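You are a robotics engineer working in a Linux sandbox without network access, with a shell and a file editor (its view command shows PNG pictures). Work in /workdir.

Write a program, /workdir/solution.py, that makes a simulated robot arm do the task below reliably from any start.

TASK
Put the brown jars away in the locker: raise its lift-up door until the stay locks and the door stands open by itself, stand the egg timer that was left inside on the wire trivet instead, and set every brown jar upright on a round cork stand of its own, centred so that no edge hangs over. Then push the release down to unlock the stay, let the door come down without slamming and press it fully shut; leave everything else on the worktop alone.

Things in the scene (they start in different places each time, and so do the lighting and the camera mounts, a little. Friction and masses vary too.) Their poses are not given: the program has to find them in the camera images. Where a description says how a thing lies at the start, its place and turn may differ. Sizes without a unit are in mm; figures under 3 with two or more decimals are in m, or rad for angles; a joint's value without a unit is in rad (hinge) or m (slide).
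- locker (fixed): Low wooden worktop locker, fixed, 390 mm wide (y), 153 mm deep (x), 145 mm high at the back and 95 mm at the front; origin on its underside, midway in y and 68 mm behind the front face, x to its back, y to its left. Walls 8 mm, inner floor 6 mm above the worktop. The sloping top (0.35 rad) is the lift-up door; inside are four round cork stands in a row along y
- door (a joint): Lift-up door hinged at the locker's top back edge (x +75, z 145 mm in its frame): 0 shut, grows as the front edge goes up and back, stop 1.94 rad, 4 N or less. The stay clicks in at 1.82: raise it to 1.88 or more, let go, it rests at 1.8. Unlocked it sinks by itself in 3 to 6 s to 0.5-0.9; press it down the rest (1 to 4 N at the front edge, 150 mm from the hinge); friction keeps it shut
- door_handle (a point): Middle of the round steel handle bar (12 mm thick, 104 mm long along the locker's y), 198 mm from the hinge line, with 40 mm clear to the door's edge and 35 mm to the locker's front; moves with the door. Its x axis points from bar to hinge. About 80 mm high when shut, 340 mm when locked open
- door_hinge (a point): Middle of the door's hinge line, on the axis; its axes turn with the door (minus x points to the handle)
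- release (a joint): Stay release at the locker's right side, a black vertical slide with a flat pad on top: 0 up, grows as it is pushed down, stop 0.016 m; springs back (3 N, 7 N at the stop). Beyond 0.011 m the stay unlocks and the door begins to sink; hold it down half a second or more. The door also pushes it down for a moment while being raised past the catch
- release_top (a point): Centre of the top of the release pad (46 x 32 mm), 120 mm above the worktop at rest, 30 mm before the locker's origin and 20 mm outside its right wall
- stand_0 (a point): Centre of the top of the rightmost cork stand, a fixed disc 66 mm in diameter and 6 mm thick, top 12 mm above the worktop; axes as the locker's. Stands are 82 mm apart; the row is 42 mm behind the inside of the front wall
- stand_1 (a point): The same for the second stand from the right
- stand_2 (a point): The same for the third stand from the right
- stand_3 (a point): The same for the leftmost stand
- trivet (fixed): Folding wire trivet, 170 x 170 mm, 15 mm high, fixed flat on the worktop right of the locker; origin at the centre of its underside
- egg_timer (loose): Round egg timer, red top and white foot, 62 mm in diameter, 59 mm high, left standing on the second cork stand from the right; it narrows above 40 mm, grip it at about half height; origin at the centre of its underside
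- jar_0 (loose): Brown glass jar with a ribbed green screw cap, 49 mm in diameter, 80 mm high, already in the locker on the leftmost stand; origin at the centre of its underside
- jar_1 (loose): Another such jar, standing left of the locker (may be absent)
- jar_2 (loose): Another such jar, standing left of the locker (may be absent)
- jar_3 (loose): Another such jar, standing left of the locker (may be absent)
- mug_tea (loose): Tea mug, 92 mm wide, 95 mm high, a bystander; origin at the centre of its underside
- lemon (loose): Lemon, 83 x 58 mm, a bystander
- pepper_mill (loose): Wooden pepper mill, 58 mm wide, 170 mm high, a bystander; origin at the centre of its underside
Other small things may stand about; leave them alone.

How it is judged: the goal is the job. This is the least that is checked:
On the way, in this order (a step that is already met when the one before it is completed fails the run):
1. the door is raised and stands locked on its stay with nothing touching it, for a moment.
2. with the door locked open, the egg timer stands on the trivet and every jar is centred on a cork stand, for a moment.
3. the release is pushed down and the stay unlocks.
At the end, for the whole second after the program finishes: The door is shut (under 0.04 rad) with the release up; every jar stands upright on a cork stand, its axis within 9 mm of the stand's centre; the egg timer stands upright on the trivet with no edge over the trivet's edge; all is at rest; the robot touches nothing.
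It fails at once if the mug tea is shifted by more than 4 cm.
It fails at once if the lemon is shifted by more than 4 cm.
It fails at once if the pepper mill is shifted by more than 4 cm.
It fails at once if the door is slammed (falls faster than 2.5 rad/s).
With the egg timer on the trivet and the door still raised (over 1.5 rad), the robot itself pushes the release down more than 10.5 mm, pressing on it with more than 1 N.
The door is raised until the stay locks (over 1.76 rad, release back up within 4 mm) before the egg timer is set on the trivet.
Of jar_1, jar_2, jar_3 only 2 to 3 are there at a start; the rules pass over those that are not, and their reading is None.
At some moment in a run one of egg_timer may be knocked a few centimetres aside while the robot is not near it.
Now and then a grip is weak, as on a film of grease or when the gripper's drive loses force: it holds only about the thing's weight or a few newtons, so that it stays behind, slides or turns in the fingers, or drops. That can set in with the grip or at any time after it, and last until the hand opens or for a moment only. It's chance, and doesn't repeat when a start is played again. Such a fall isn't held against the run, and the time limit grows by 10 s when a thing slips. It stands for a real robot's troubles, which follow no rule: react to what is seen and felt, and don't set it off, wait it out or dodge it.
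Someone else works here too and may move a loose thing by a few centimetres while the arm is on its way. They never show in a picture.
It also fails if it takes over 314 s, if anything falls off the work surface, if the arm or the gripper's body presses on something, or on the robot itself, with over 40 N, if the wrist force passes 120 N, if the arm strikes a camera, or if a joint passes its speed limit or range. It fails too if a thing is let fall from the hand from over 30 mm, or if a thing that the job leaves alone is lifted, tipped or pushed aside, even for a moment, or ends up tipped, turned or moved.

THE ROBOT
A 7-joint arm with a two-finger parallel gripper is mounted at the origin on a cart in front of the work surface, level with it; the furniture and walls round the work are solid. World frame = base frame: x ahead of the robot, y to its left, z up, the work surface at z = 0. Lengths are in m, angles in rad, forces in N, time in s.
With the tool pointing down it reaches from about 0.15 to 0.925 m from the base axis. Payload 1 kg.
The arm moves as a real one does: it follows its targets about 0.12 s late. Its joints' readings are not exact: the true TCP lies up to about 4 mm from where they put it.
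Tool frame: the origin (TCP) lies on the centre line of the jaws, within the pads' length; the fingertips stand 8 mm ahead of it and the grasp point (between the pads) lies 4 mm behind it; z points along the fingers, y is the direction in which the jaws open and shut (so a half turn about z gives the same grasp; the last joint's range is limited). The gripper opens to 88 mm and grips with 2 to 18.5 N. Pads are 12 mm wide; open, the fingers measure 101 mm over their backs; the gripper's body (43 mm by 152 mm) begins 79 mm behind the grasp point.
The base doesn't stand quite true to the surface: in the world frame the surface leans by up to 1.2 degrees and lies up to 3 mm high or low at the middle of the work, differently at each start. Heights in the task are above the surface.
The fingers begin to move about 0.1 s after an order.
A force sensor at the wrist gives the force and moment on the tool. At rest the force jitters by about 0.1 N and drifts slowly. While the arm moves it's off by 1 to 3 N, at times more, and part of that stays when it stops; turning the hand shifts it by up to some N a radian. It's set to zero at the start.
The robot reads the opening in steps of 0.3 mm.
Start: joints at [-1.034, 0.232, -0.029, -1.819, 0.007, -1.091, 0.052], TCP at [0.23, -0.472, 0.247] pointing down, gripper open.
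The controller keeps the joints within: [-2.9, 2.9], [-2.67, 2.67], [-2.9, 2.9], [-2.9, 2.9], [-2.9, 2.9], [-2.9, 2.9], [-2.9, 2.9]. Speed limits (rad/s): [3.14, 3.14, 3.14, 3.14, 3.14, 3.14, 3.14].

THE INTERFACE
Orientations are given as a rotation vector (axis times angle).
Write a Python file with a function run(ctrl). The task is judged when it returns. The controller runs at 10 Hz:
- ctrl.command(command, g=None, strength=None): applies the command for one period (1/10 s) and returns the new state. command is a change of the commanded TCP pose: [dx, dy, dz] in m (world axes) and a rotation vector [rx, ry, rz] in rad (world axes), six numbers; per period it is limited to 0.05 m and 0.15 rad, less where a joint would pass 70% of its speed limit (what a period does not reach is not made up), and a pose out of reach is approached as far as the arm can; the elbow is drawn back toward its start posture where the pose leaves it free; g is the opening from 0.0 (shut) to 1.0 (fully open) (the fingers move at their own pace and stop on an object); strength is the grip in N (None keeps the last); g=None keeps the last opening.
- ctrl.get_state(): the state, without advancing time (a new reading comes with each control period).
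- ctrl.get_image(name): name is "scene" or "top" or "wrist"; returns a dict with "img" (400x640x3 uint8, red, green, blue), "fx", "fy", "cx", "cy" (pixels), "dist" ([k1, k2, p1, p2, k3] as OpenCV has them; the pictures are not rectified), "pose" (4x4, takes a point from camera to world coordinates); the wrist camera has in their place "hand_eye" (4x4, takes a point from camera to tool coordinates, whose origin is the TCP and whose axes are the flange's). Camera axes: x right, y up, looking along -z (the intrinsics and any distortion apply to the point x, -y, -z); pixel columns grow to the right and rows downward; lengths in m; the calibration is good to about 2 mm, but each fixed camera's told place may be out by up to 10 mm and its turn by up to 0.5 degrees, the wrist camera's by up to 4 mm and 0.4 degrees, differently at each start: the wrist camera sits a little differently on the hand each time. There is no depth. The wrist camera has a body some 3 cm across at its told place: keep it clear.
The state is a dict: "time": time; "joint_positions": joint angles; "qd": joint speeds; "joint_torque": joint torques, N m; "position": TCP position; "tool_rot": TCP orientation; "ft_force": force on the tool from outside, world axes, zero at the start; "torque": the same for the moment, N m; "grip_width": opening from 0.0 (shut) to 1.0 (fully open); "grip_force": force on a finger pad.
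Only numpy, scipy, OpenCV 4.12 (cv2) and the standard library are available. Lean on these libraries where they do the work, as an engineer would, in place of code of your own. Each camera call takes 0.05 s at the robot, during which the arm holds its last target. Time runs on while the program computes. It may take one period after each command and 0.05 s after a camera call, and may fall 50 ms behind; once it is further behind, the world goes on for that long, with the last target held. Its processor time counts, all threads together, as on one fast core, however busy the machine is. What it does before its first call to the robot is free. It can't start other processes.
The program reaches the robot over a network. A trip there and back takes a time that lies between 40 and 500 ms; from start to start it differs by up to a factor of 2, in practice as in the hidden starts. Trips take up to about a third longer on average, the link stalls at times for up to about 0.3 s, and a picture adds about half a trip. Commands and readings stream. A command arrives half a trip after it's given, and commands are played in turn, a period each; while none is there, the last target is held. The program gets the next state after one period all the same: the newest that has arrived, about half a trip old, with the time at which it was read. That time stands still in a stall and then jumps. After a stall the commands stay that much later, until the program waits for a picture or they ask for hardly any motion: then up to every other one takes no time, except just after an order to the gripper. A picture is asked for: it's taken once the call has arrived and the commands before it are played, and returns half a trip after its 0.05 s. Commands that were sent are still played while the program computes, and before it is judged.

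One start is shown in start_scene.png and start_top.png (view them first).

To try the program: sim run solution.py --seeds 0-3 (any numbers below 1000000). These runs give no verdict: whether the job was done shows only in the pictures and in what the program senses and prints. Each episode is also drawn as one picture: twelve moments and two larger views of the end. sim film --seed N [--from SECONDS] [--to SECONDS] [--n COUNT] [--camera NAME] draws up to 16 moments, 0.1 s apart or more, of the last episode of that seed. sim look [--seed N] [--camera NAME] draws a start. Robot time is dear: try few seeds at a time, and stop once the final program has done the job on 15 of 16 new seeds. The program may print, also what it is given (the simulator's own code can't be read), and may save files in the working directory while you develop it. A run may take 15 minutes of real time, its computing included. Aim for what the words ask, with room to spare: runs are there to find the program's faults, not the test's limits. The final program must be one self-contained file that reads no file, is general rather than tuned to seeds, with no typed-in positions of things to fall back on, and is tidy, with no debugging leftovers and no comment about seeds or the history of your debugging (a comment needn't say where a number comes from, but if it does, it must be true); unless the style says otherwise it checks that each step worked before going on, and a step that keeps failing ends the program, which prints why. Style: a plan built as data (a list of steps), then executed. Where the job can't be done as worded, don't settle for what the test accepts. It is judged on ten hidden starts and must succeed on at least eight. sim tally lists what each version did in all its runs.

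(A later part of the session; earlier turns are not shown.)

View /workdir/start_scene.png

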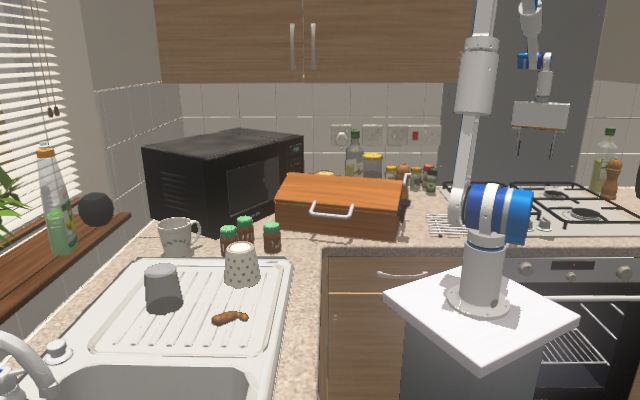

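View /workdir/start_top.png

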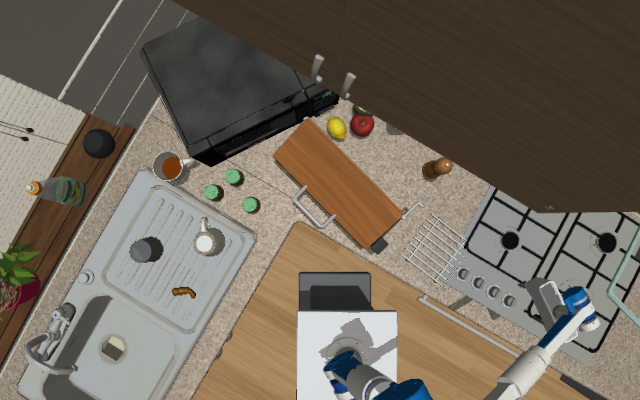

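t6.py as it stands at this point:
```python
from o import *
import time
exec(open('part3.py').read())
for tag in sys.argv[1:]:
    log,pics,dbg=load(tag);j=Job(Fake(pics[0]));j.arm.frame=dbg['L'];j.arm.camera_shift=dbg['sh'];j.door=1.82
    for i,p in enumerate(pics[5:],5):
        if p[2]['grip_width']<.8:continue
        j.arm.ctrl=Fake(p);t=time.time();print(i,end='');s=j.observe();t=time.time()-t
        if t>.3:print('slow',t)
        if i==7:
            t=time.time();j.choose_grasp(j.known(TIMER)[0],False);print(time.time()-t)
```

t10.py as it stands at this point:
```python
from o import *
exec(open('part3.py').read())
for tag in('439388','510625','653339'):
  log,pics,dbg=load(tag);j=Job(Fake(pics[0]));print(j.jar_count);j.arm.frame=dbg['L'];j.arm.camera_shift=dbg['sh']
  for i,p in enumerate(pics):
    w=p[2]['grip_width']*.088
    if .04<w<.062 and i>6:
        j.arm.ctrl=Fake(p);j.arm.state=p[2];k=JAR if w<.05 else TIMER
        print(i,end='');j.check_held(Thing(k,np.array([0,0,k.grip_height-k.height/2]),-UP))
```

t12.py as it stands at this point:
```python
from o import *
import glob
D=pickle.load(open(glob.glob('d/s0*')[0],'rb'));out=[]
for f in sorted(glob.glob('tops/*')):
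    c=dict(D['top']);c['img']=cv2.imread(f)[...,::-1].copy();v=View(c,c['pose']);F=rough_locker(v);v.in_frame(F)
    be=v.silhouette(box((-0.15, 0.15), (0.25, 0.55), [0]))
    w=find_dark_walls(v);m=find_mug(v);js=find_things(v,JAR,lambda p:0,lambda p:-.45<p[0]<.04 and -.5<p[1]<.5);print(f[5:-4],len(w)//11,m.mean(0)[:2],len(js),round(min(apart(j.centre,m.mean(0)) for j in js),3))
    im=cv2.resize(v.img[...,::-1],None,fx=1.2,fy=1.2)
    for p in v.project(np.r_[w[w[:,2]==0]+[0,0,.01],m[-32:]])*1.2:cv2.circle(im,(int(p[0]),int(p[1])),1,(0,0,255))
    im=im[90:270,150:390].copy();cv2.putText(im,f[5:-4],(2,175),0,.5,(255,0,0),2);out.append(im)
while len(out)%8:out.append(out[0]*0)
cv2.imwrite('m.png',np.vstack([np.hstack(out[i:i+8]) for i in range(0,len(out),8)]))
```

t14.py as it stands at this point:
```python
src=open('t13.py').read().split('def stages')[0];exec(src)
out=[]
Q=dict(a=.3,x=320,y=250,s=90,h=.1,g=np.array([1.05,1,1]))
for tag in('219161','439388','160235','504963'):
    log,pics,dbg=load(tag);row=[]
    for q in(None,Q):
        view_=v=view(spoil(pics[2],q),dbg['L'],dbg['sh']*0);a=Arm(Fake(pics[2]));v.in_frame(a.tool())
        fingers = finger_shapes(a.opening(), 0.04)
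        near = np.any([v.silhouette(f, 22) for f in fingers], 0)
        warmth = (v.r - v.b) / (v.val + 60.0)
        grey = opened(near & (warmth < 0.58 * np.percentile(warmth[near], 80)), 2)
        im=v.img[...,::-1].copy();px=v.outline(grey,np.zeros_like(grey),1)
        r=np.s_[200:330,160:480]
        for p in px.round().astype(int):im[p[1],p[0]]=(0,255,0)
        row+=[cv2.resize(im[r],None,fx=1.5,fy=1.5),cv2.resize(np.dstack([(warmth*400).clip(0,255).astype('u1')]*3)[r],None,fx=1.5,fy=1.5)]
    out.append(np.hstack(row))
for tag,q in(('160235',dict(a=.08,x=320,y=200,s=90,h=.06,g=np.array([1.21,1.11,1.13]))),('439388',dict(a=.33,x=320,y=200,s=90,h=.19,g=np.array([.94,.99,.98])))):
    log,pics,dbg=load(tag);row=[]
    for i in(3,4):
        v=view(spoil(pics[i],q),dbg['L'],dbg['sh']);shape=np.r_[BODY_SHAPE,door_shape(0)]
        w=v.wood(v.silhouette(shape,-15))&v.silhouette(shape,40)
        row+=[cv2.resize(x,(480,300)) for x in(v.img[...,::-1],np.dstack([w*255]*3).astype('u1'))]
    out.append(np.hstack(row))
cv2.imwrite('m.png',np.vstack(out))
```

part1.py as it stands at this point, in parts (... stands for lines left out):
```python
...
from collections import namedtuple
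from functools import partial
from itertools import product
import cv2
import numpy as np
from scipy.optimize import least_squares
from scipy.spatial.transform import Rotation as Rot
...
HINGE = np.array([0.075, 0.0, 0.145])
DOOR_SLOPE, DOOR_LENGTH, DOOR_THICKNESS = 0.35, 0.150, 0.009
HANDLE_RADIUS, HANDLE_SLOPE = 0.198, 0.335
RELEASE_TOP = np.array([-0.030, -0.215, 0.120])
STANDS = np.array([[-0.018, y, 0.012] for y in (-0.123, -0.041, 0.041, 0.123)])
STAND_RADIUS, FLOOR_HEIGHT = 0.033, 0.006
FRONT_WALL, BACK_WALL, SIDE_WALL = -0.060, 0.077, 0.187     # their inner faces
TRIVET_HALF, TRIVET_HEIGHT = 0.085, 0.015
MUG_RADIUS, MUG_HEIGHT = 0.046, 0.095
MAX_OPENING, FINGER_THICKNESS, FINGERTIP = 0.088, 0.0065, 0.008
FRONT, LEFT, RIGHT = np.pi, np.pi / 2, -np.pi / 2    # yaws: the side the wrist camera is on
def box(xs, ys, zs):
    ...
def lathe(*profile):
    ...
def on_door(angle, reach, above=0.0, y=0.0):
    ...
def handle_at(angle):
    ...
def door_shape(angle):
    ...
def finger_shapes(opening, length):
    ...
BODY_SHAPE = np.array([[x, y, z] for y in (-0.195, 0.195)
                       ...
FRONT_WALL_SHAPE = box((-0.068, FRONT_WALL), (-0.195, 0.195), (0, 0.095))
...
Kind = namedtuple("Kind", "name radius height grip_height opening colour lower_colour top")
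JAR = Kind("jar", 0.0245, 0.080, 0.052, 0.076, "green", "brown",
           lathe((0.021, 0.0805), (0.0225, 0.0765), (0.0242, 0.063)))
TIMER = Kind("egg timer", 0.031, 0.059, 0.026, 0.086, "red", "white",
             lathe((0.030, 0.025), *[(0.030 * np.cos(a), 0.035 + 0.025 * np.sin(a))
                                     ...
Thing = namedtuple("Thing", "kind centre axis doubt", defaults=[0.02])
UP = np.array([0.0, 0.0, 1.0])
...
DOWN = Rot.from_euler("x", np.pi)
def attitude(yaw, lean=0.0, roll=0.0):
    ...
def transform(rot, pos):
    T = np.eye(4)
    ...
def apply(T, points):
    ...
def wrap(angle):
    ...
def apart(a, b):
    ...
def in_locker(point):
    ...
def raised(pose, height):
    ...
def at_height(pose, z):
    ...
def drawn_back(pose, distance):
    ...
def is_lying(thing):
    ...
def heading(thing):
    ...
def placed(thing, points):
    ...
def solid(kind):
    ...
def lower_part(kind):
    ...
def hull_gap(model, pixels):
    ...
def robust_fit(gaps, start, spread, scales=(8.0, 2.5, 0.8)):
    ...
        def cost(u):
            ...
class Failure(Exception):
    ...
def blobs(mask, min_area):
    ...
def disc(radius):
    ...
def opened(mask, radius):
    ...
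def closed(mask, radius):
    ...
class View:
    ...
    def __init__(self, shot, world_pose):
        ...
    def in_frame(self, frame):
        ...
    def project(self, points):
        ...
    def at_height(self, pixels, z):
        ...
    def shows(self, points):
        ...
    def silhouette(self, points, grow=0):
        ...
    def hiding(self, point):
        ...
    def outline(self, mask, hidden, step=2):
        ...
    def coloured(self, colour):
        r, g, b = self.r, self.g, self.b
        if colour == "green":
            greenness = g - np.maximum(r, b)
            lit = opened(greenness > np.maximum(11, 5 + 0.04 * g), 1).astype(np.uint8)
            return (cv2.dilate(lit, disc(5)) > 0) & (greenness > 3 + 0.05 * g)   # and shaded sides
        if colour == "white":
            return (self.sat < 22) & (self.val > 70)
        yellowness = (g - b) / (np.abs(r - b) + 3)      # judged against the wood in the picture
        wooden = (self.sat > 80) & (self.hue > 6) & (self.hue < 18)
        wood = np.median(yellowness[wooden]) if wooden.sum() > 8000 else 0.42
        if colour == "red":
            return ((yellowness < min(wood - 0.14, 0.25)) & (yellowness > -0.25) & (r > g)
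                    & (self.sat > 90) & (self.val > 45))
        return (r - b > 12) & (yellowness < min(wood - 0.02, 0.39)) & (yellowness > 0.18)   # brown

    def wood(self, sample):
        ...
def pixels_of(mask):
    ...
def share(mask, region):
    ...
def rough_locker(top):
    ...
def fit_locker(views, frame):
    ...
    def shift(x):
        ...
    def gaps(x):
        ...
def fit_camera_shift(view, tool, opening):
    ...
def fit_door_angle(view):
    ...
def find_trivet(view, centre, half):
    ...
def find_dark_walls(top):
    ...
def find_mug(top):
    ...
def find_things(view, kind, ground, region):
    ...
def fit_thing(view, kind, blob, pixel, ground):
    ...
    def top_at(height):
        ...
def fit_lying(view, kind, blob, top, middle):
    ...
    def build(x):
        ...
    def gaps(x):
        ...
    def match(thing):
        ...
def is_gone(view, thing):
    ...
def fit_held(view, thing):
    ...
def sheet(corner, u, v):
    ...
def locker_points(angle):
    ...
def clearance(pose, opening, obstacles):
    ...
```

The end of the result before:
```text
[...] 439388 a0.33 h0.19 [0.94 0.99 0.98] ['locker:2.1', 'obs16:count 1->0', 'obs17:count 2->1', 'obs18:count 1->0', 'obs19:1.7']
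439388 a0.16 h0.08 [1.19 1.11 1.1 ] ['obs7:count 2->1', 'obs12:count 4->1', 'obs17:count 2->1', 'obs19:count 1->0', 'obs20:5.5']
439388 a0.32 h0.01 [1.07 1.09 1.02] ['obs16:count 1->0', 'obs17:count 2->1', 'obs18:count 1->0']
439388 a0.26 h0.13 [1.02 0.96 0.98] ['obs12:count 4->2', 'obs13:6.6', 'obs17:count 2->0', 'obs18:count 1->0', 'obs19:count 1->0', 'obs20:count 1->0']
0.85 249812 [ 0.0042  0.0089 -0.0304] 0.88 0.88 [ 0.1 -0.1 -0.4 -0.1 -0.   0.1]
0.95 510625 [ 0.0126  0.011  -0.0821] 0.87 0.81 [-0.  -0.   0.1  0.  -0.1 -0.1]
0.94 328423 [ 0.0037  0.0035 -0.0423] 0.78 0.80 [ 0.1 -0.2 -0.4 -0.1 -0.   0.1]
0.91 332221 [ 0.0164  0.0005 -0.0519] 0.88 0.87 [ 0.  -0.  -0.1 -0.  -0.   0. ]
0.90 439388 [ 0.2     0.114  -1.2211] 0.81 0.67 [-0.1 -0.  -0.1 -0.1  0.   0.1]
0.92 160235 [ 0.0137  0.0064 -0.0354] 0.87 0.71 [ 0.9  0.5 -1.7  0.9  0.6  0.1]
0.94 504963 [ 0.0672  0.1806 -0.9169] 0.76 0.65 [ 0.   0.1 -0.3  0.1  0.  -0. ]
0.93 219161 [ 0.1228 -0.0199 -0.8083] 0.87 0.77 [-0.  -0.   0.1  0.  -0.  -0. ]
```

```bash
cd /workdir && cat > t14.py <<'E'
src=open('t13.py').read().split('def stages')[0];exec(src)
out=[]
for tag,i,q in(('504963',10,dict(a=.05,x=320,y=200,s=90,h=.12,g=np.array([1.13,1.06,1.1]))),('504963',11,dict(a=.28,x=320,y=200,s=90,h=.06,g=np.array([.93,.9,.89]))),('328423',16,dict(a=.29,x=320,y=200,s=90,h=.13,g=np.array([1.1,1.12,1.08]))),('510625',21,dict(a=.08,x=320,y=200,s=90,h=.1,g=np.array([1.25,1.22,1.2]))),('219161',10,dict(a=.27,x=320,y=200,s=90,h=.13,g=np.array([.99,.96,.98])))):
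    log,pics,dbg=load(tag);row=[]
    for qq in(None,q):
        v=view(spoil(pics[i],qq),dbg['L'],dbg['sh'])
        m=np.dstack([v.coloured('brown')*255,v.coloured('green')*255,v.coloured('red')*255]).astype('u1')
        row+=[cv2.resize(x,(480,300)) for x in(v.img[...,::-1],m)]
    out.append(np.hstack(row))
cv2.imwrite('m.png',np.vstack(out))
E
python3 t14.py
```

View /workdir/m.png

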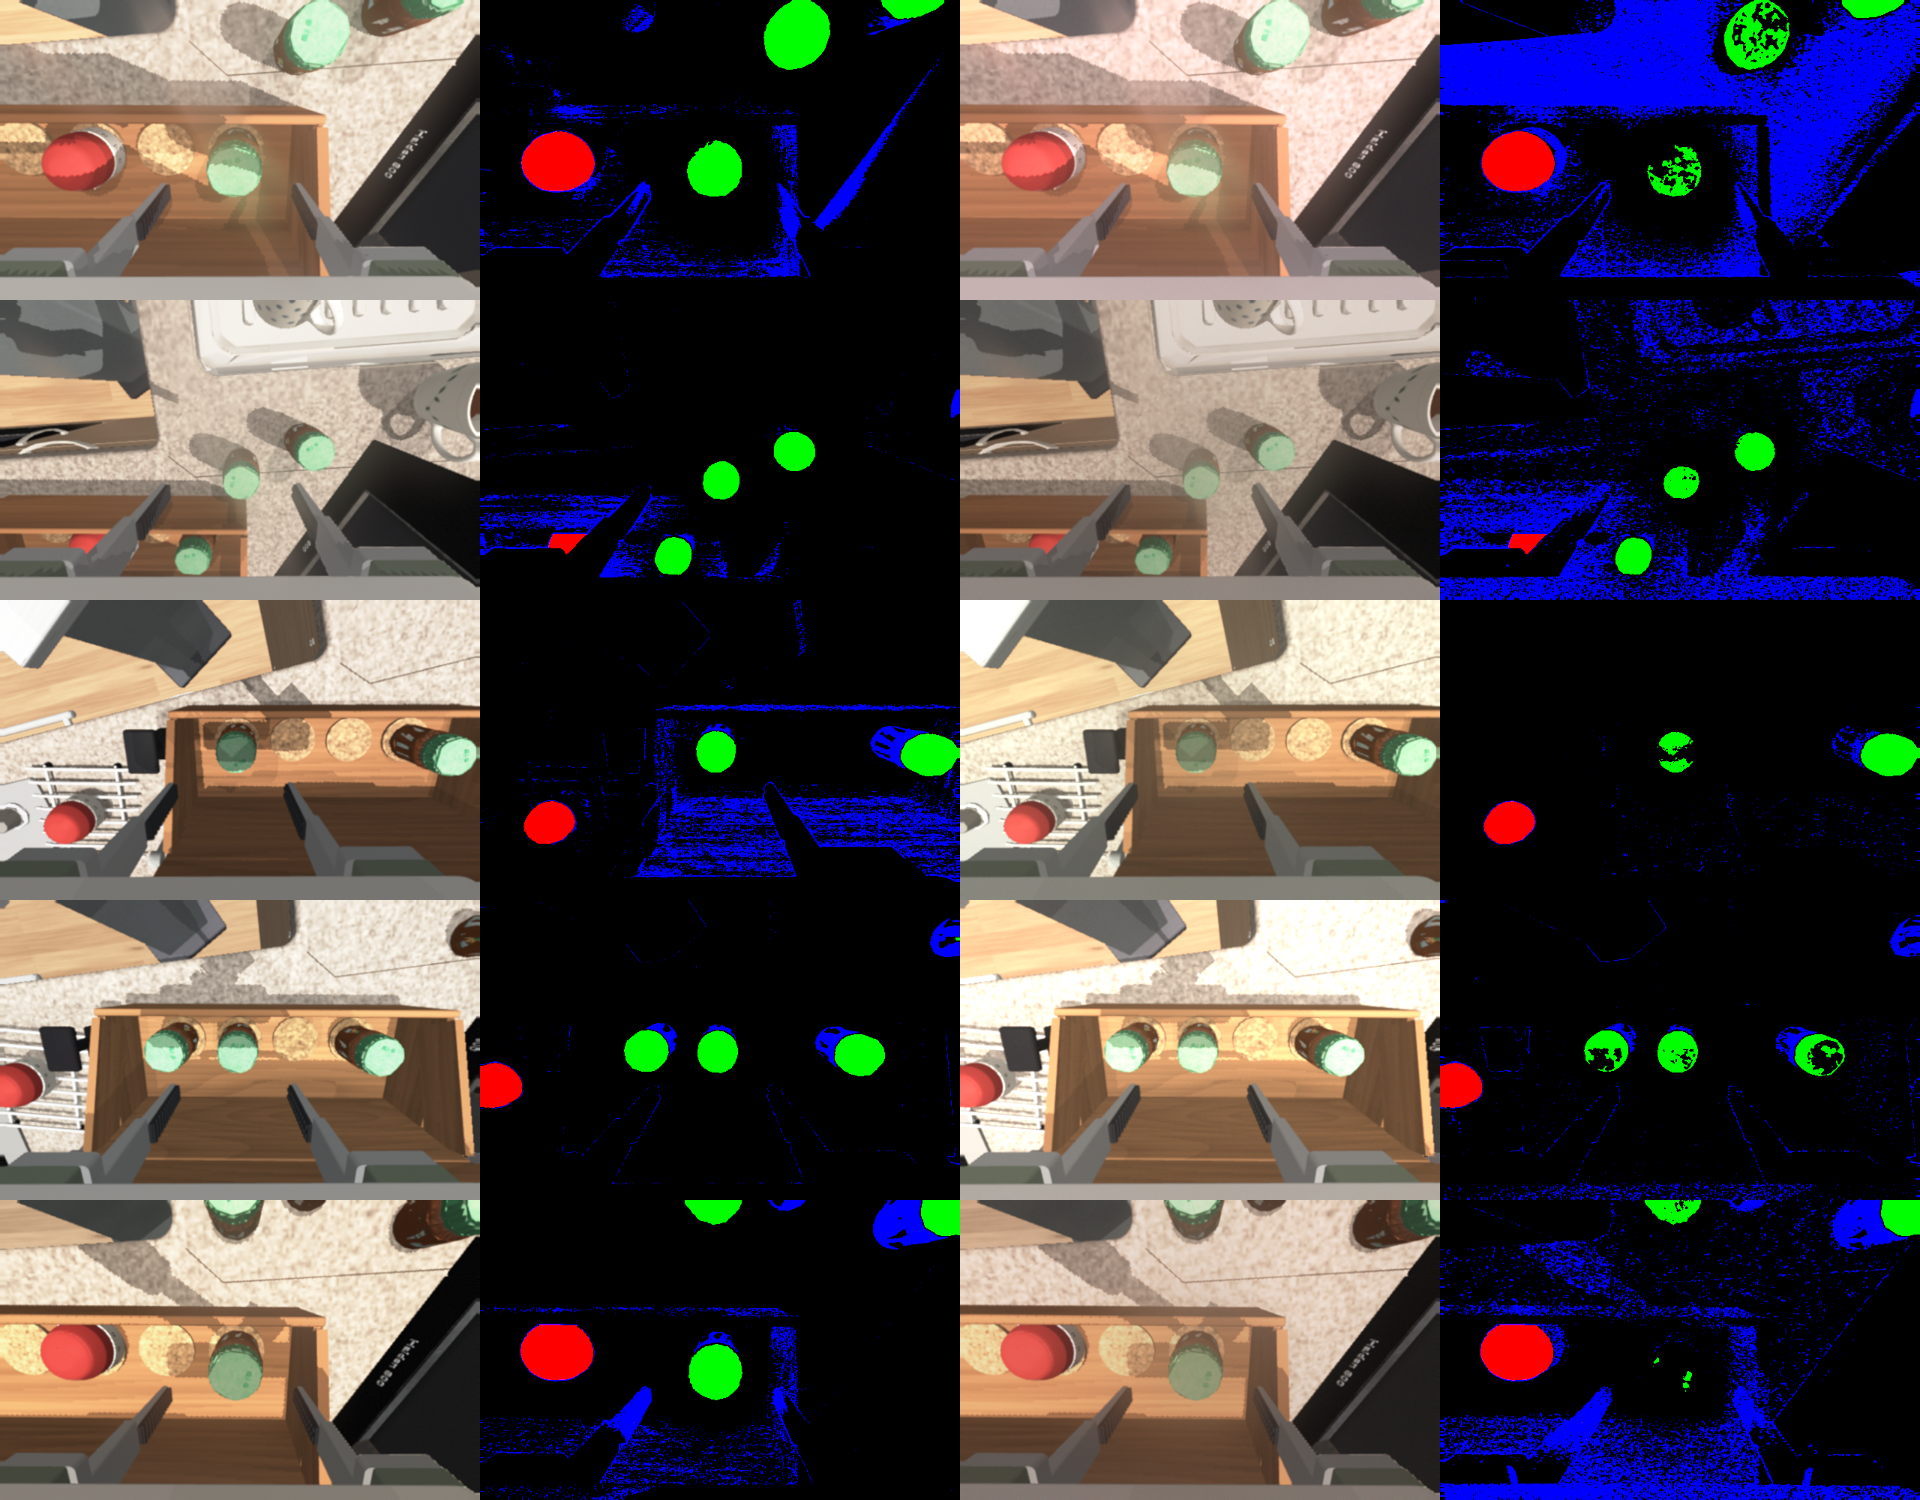

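```bash
cd /workdir && python3 - <<'E'
s=open('part1.py').read()
a=s.index('            greenness = g - np.maximum(r, b)');b=s.index('        if colour == "white"')
s=s[:a]+'''            veil = 0.25 * cv2.blur(r - g, (121, 121)).clip(0)       # glare from the surroundings
            greenness = np.min([g - r + veil, g - (r + b) / 2, g - b], 0)
            lit = opened(greenness > np.maximum(11, 6 + 0.04 * g), 1).astype(np.uint8)
            shaded = (cv2.dilate(lit, disc(5)) > 0) & (greenness > 4 + 0.05 * g)
            return closed(shaded, 1)
'''+s[b:]
open('part1.py','w').write(s)
E
export OMP_NUM_THREADS=1; (python3 t13.py 1 510625 328423 > a1 2>&1 &  python3 t13.py 2 332221 160235 > a2 2>&1 & python3 t13.py 3 504963 219161 > a3 2>&1 & python3 t13.py 4 249812 439388 > a4 2>&1; wait); cat a1 a2 a3 a4 | grep -v '\[\]$'; python3 t14.py; cp m.png m1.png
python3 t6.py 249812 510625 328423 332221 439388 160235 504963 219161 > n6.txt; mkdir -p old; cp part1_old.py old/part1.py; cp part3_old.py old/part3.py; cp part2.py o.py t6.py t10.py old/; ln -sfn ../d old/d; (cd old; python3 t6.py 249812 510625 328423 332221 439388 160235 504963 219161 > ../o6.txt; python3 t10.py > ../o10.txt); python3 t10.py > n10.txt
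python3 - <<'E'
import re,numpy as np
def L(f):return [(l.split('obs ')[1].split()[0],sorted(eval(l[l.index('[',l.index('obs')):]),key=lambda t:t[1][1])) for l in open(f) if 'obs ' in l]
D=[]
for (t,a),(_,b) in zip(L('o6.txt'),L('n6.txt')):
    if [x[0][:2] for x in a]!=[x[0][:2] for x in b]:print(t,a,'\n  ->',b);continue
    for x,y in zip(a,b):
        d=np.abs(np.subtract(x[1],y[1])[:2]).max();D.append(d)
        if d>1.5:print(t,x,y)
print(np.percentile(D,[50,90,99]))
E
grep -c slow n6.txt; paste <(grep held o10.txt|cut -c1-50) <(grep held n10.txt | cut -c1-50); grep -o 'agreed.*' n10.txt | tr '\n' ' '; python3 t12.py | grep -v lying | awk '{printf "%s:%s ",$1,$(NF-1)}'
```

View /workdir/m1.png

```text
510625 a0.08 h0.10 [1.25 1.22 1.2 ] ['obs21:count 2->1']
510625 a0.02 h0.13 [1.14 1.11 1.17] ['locker:1.7']
328423 a0.08 h0.18 [0.94 0.91 0.98] ['obs7:count 1->2']
328423 a0.29 h0.13 [1.16 1.07 1.11] ['obs7:count 1->3']
160235 a0.30 h0.19 [0.87 0.86 0.81] ['locker:2.1']
160235 a0.39 h0.08 [0.92 0.87 0.88] ['locker:2.1']
160235 a0.08 h0.06 [1.21 1.11 1.13] ["locker:the locker's outline does not fit"]
504963 a0.05 h0.12 [1.13 1.06 1.1 ] ['obs7:count 3->4', 'obs10:count 2->1', 'obs11:6.4']
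504963 a0.31 h0.02 [1.09 1.02 1.06] ['obs10:count 2->1']
504963 a0.30 h0.08 [0.93 0.99 0.95] ['obs9:6.2']
219161 a0.31 h0.02 [0.81 0.87 0.81] ['top:7 jars are seen beside the locker']
219161 a0.27 h0.13 [0.99 0.96 0.98] ['obs7:1.9', 'obs10:count 1->0']
249812 a0.38 h0.12 [0.95 0.89 0.95] ['obs17:1.6']
249812 a0.22 h0.16 [1.18 1.25 1.24] ['obs15:count 1->0', 'obs16:count 3->1', 'obs17:count 1->0']
249812 a0.07 h0.13 [0.81 0.81 0.81] ['obs17:1.6']
249812 a0.38 h0.13 [1.18 1.15 1.22] ['obs13:count 1->2', 'obs16:count 3->2']
249812 a0.20 h0.14 [1.06 1.09 1.08] ['obs15:count 1->0', 'obs17:count 1->0']
249812 a0.07 h0.08 [1.03 1.13 1.09] ['top:1000.0', 'obs15:count 1->0', 'obs16:count 3->2', 'obs17:count 1->0']
439388 a0.33 h0.19 [0.94 0.99 0.98] ['locker:6.8', 'obs16:count 1->0', 'obs17:count 2->1', 'obs18:count 1->0']
439388 a0.16 h0.08 [1.19 1.11 1.1 ] ['obs7:1000.0', 'obs12:count 4->2', 'obs17:3.2']
439388 a0.32 h0.01 [1.07 1.09 1.02] ['obs16:count 1->0', 'obs17:count 2->1', 'obs18:count 1->0']
439388 a0.26 h0.13 [1.02 0.96 0.98] ['obs12:1000.0', 'obs17:6.2', 'obs19:count 1->0']
439388 a0.03 h0.13 [0.97 0.98 1.01] ['obs17:2.1']
439388 a0.24 h0.06 [1.09 1.08 1.12] ['obs17:1.8']
148.3 [('j', [-20.4, 120.7, 52.0]), ('jL2.99', [-143.0, 202.7, 24.9])] 
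  -> [('j', [-20.5, 120.6, 52.1]), ('j', [-181.3, 194.9, 39.9])]
158.4 [('jL0.47', [-10.8, 128.8, 30.9])] 
  -> [('j', [-15.5, 121.9, 52.0])]
159.2 [('jL0.47', [-10.8, 128.6, 30.9])] 
  -> []
136.6 [('jL-1.97', [27.7, -18.0, 30.7]), ('j', [-15.2, 123.4, 52.0])] 
  -> [('j', [-15.2, 123.4, 52.0])]
140.5 [('jL1.53', [33.0, -57.1, 30.6]), ('jL-1.70', [36.2, -22.1, 31.4]), ('j', [-20.4, 125.1, 52.0])] 
  -> [('j', [-20.4, 125.1, 52.0])]
141.3 [('jL1.61', [34.5, -70.4, 30.9]), ('j', [-20.4, 124.9, 52.0])] 
  -> [('j', [-20.4, 124.9, 52.0])]
36.0 ('e', [-20.0, -30.1, 41.5]) ('e', [-17.9, -30.1, 41.5])
36.8 ('e', [-20.0, -30.0, 41.5]) ('e', [-18.4, -29.9, 41.5])
86.9 ('jL1.62', [42.3, 15.5, 30.5]) ('jL1.63', [42.2, 18.6, 30.6])
109.1 ('jL1.62', [42.2, 15.5, 30.7]) ('jL1.64', [42.1, 18.7, 30.9])
134.0 ('jL1.62', [42.4, 15.4, 30.5]) ('jL1.64', [42.3, 18.4, 31.0])
282.2 [('jL-0.50', [-16.5, -130.7, 30.6])] 
  -> [('j', [-21.4, -122.5, 52.0])]
283.0 [('jL-0.53', [-16.1, -129.8, 30.6])] 
  -> [('j', [-21.3, -122.4, 52.0])]
36.0 ('e', [-26.5, -33.7, 41.5]) ('e', [-14.9, -35.2, 41.5])
36.8 ('e', [-26.6, -33.8, 41.5]) ('e', [-15.0, -35.1, 41.5])
40.9 [] 
  -> [('e', [-12.5, -35.1, 41.5])]
42.1 [] 
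  -> [('e', [-12.9, -35.4, 41.4])]
39.2 [('e', [-26.9, -36.4, 41.2]), ('jL0.09', [-28.0, 128.7, 38.1])] 
  -> [('e', [-26.9, -36.2, 41.4]), ('j', [-19.6, 124.4, 51.9])]
41.1 [('eL0.08', [-25.0, -35.3, 42.2])] 
  -> [('e', [-23.8, -36.0, 41.6])]
42.7 [('eL-0.38', [-25.2, -35.8, 41.9])] 
  -> [('e', [-24.5, -35.9, 41.7])]
[0.1   0.3   3.187]
0
   held [-4.1397 -0.7659  4.1965] 0.0599 [-0.7352 	   held [-0.9285 -0.3467  0.332 ] 0.0599 [-0.7352 
   held [-1.0153 -0.3161  0.1708] 0.0599 [ 0.044  	   held [-0.8857 -0.3062 -0.2409] 0.0599 [ 0.044  
   held [-0.7417 -0.1177  1.6411] 0.0469 [-0.8673 	   held [-0.7136 -0.1189  1.6045] 0.0469 [-0.8673 
   held [-0.6569 -0.3385  0.1316] 0.0466 [-1.1851 	   held [-0.5622 -0.3473  0.0171] 0.0466 [-1.1851 
   held [-0.6601 -0.3797  0.0852] 0.0466 [-1.2015 	   held [-0.5772 -0.3733 -0.0053] 0.0466 [-1.2015 
   held [-0.8469 -0.1856  0.9305] 0.0469 [-1.066  	   held [-0.8118 -0.1964  0.8941] 0.0469 [-1.066  
   held [-0.7326 -0.1556  0.5621] 0.0469 [-1.1995 	   held [-0.6975 -0.1487  0.5184] 0.0469 [-1.1995 
   held [ 0.  0. -0.] 0.0466 [-0.5862  0.0208 -0.6	   held [ 0.  0. -0.] 0.0466 [-0.5862  0.0208 -0.6
   held [0. 0. 0.] 0.0466 [-0.9707 -0.7457 -1.0274	   held [0. 0. 0.] 0.0466 [-0.9707 -0.7457 -1.0274
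   held [-2.945  -0.2157  0.9114] 0.0459 [-1.2029 	   held [-2.8439 -0.2083  0.7826] 0.0459 [-1.2029 
   held [-2.8819 -0.1228  0.7477] 0.0459 [-0.8419 	   held [-2.8078 -0.1196  0.6513] 0.0459 [-0.8419 
   held [-4.0128  0.0067  3.1707] 0.0466 [-0.6403 	   held [-1.8216  0.9239 -2.9379] 0.0466 [-0.6403 
   held [-4.1031 -0.0577  3.3398] 0.0466 [-1.0725 	   held [-4.0424 -0.0546  3.2661] 0.0466 [-1.0725 
   held [ 0.8655 -0.3411 -3.92  ] 0.0599 [-0.1454 	   held [ 0.8675 -0.3418 -3.9283] 0.0599 [-0.1454 
   held [ 0.9433 -0.3808 -4.2019] 0.0599 [-0.3567 	   held [ 0.9938 -0.3545 -4.3955] 0.0599 [-0.3567 
   held [-0.6477 -0.6388 -1.1564] 0.0602 [ 0.616  	   held [-0.9092 -0.6576 -0.9206] 0.0602 [ 0.616  
   held [ 3.7947 -0.2439 -5.9817] 0.0602 [ 0.6137 	   held [ 3.7998 -0.2423 -5.9984] 0.0602 [ 0.6137 
   held [ 0.4875 -0.0737  1.0654] 0.0469 [ 0.6327 	   held [ 0.5242 -0.0567  1.0299] 0.0469 [ 0.6327 
   held [ 0.553  -0.0352  0.8986] 0.0469 [ 0.8745 	   held [ 0.5888 -0.0139  0.8627] 0.0469 [ 0.8745 
   held [ 0.4389 -0.0643  1.6357] 0.0459 [ 0.6839 	   held [ 0.4285 -0.0516  1.6816] 0.0459 [ 0.6839 
   held [ 0.4781 -0.0619  1.5611] 0.0459 [ 0.6543 	   held [ 0.5506 -0.0794  1.401 ] 0.0459 [ 0.6543 
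   held [-2.4199 -0.2399  1.7349] 0.0469 [ 0.7092 	   held [-2.3572 -0.2285  1.5838] 0.0469 [ 0.7092 
   held [-2.6445 -0.2758  2.276 ] 0.0469 [ 0.9442 	   held [-2.5935 -0.3021  2.228 ] 0.0469 [ 0.9442 
   held [ 0.8593 -0.4554 -3.3139] 0.0602 [ 0.0797 	   held [ 0.8524 -0.481  -3.3903] 0.0602 [ 0.0797 
   held [ 0.8865 -0.4065 -3.3855] 0.0602 [-0.291  	   held [ 0.8848 -0.4022 -3.3889] 0.0602 [-0.291  
   held [ 1.3199 -0.0329 -2.235 ] 0.0462 [ 0.0282 	   held [ 1.3859 -0.0175 -2.3168] 0.0462 [ 0.0282 
   held [ 1.3964  0.0717 -2.4406] 0.0462 [ 0.0465 	   held [ 1.4436  0.0632 -2.5059] 0.0462 [ 0.0465 
   held [ 0.8228 -0.0363 -1.437 ] 0.0466 [-0.2869 	   held [ 0.8393 -0.0732 -1.4749] 0.0466 [-0.2869 
   held [ 0.8025 -0.0398 -1.3784] 0.0466 [ 0.0681 	   held [ 0.8264 -0.0455 -1.4234] 0.0466 [ 0.0681 
   held [ 0.8879 -0.0471 -1.1342] 0.0456 [ 0.2023 	   held [ 0.9123 -0.0208 -1.2042] 0.0456 [ 0.2023 
   held [ 1.0369 -0.0451 -1.4153] 0.0456 [-0.0545 	   held [ 1.0446 -0.0373 -1.4378] 0.0456 [-0.0545 
   held [-0.4537 -0.0422 -2.0754] 0.0459 [-0.437  	   held [-0.155   0.2403 -2.9147] 0.0459 [-0.437  
   held [-0.651  -0.1893 -1.6617] 0.0459 [ 0.1036 	   held [-0.5527 -0.1558 -1.7857] 0.0459 [ 0.1036 
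agreed 0.99 agreed 0.87 agreed 0.92 agreed 1.0 agreed 0.99 agreed 0.95 agreed 0.99 agreed 0.3 agreed 0.31 agreed 0.92 agreed 0.92 agreed 0.56 agreed 0.96 agreed 0.94 agreed 0.94 agreed 1.0 agreed 0.95 agreed 0.85 agreed 0.84 agreed 0.78 agreed 0.78 agreed 0.73 agreed 0.76 agreed 1.0 agreed 0.99 agreed 0.98 agreed 0.98 agreed 0.88 agreed 0.89 agreed 0.83 agreed 0.83 agreed 0.88 agreed 0.98 1:3 10:3 11:3 12:3 2:3 3:2 300:3 301:2 302:3 4:3 400:3 401:3 402:3 403:3 404:3 405:2 406:3 407:3 408:2 409:2 410:2 411:3 412:3 413:2 414:2 415:2 416:3 417:2 418:2 419:2 420:3 421:3 422:3 423:3 424:3 425:2 426:2 427:3 428:2 429:2 430:3 431:2 432:2 433:3 434:3 435:2 436:3 5:2 6:3 7:2 8:2 9:3
```

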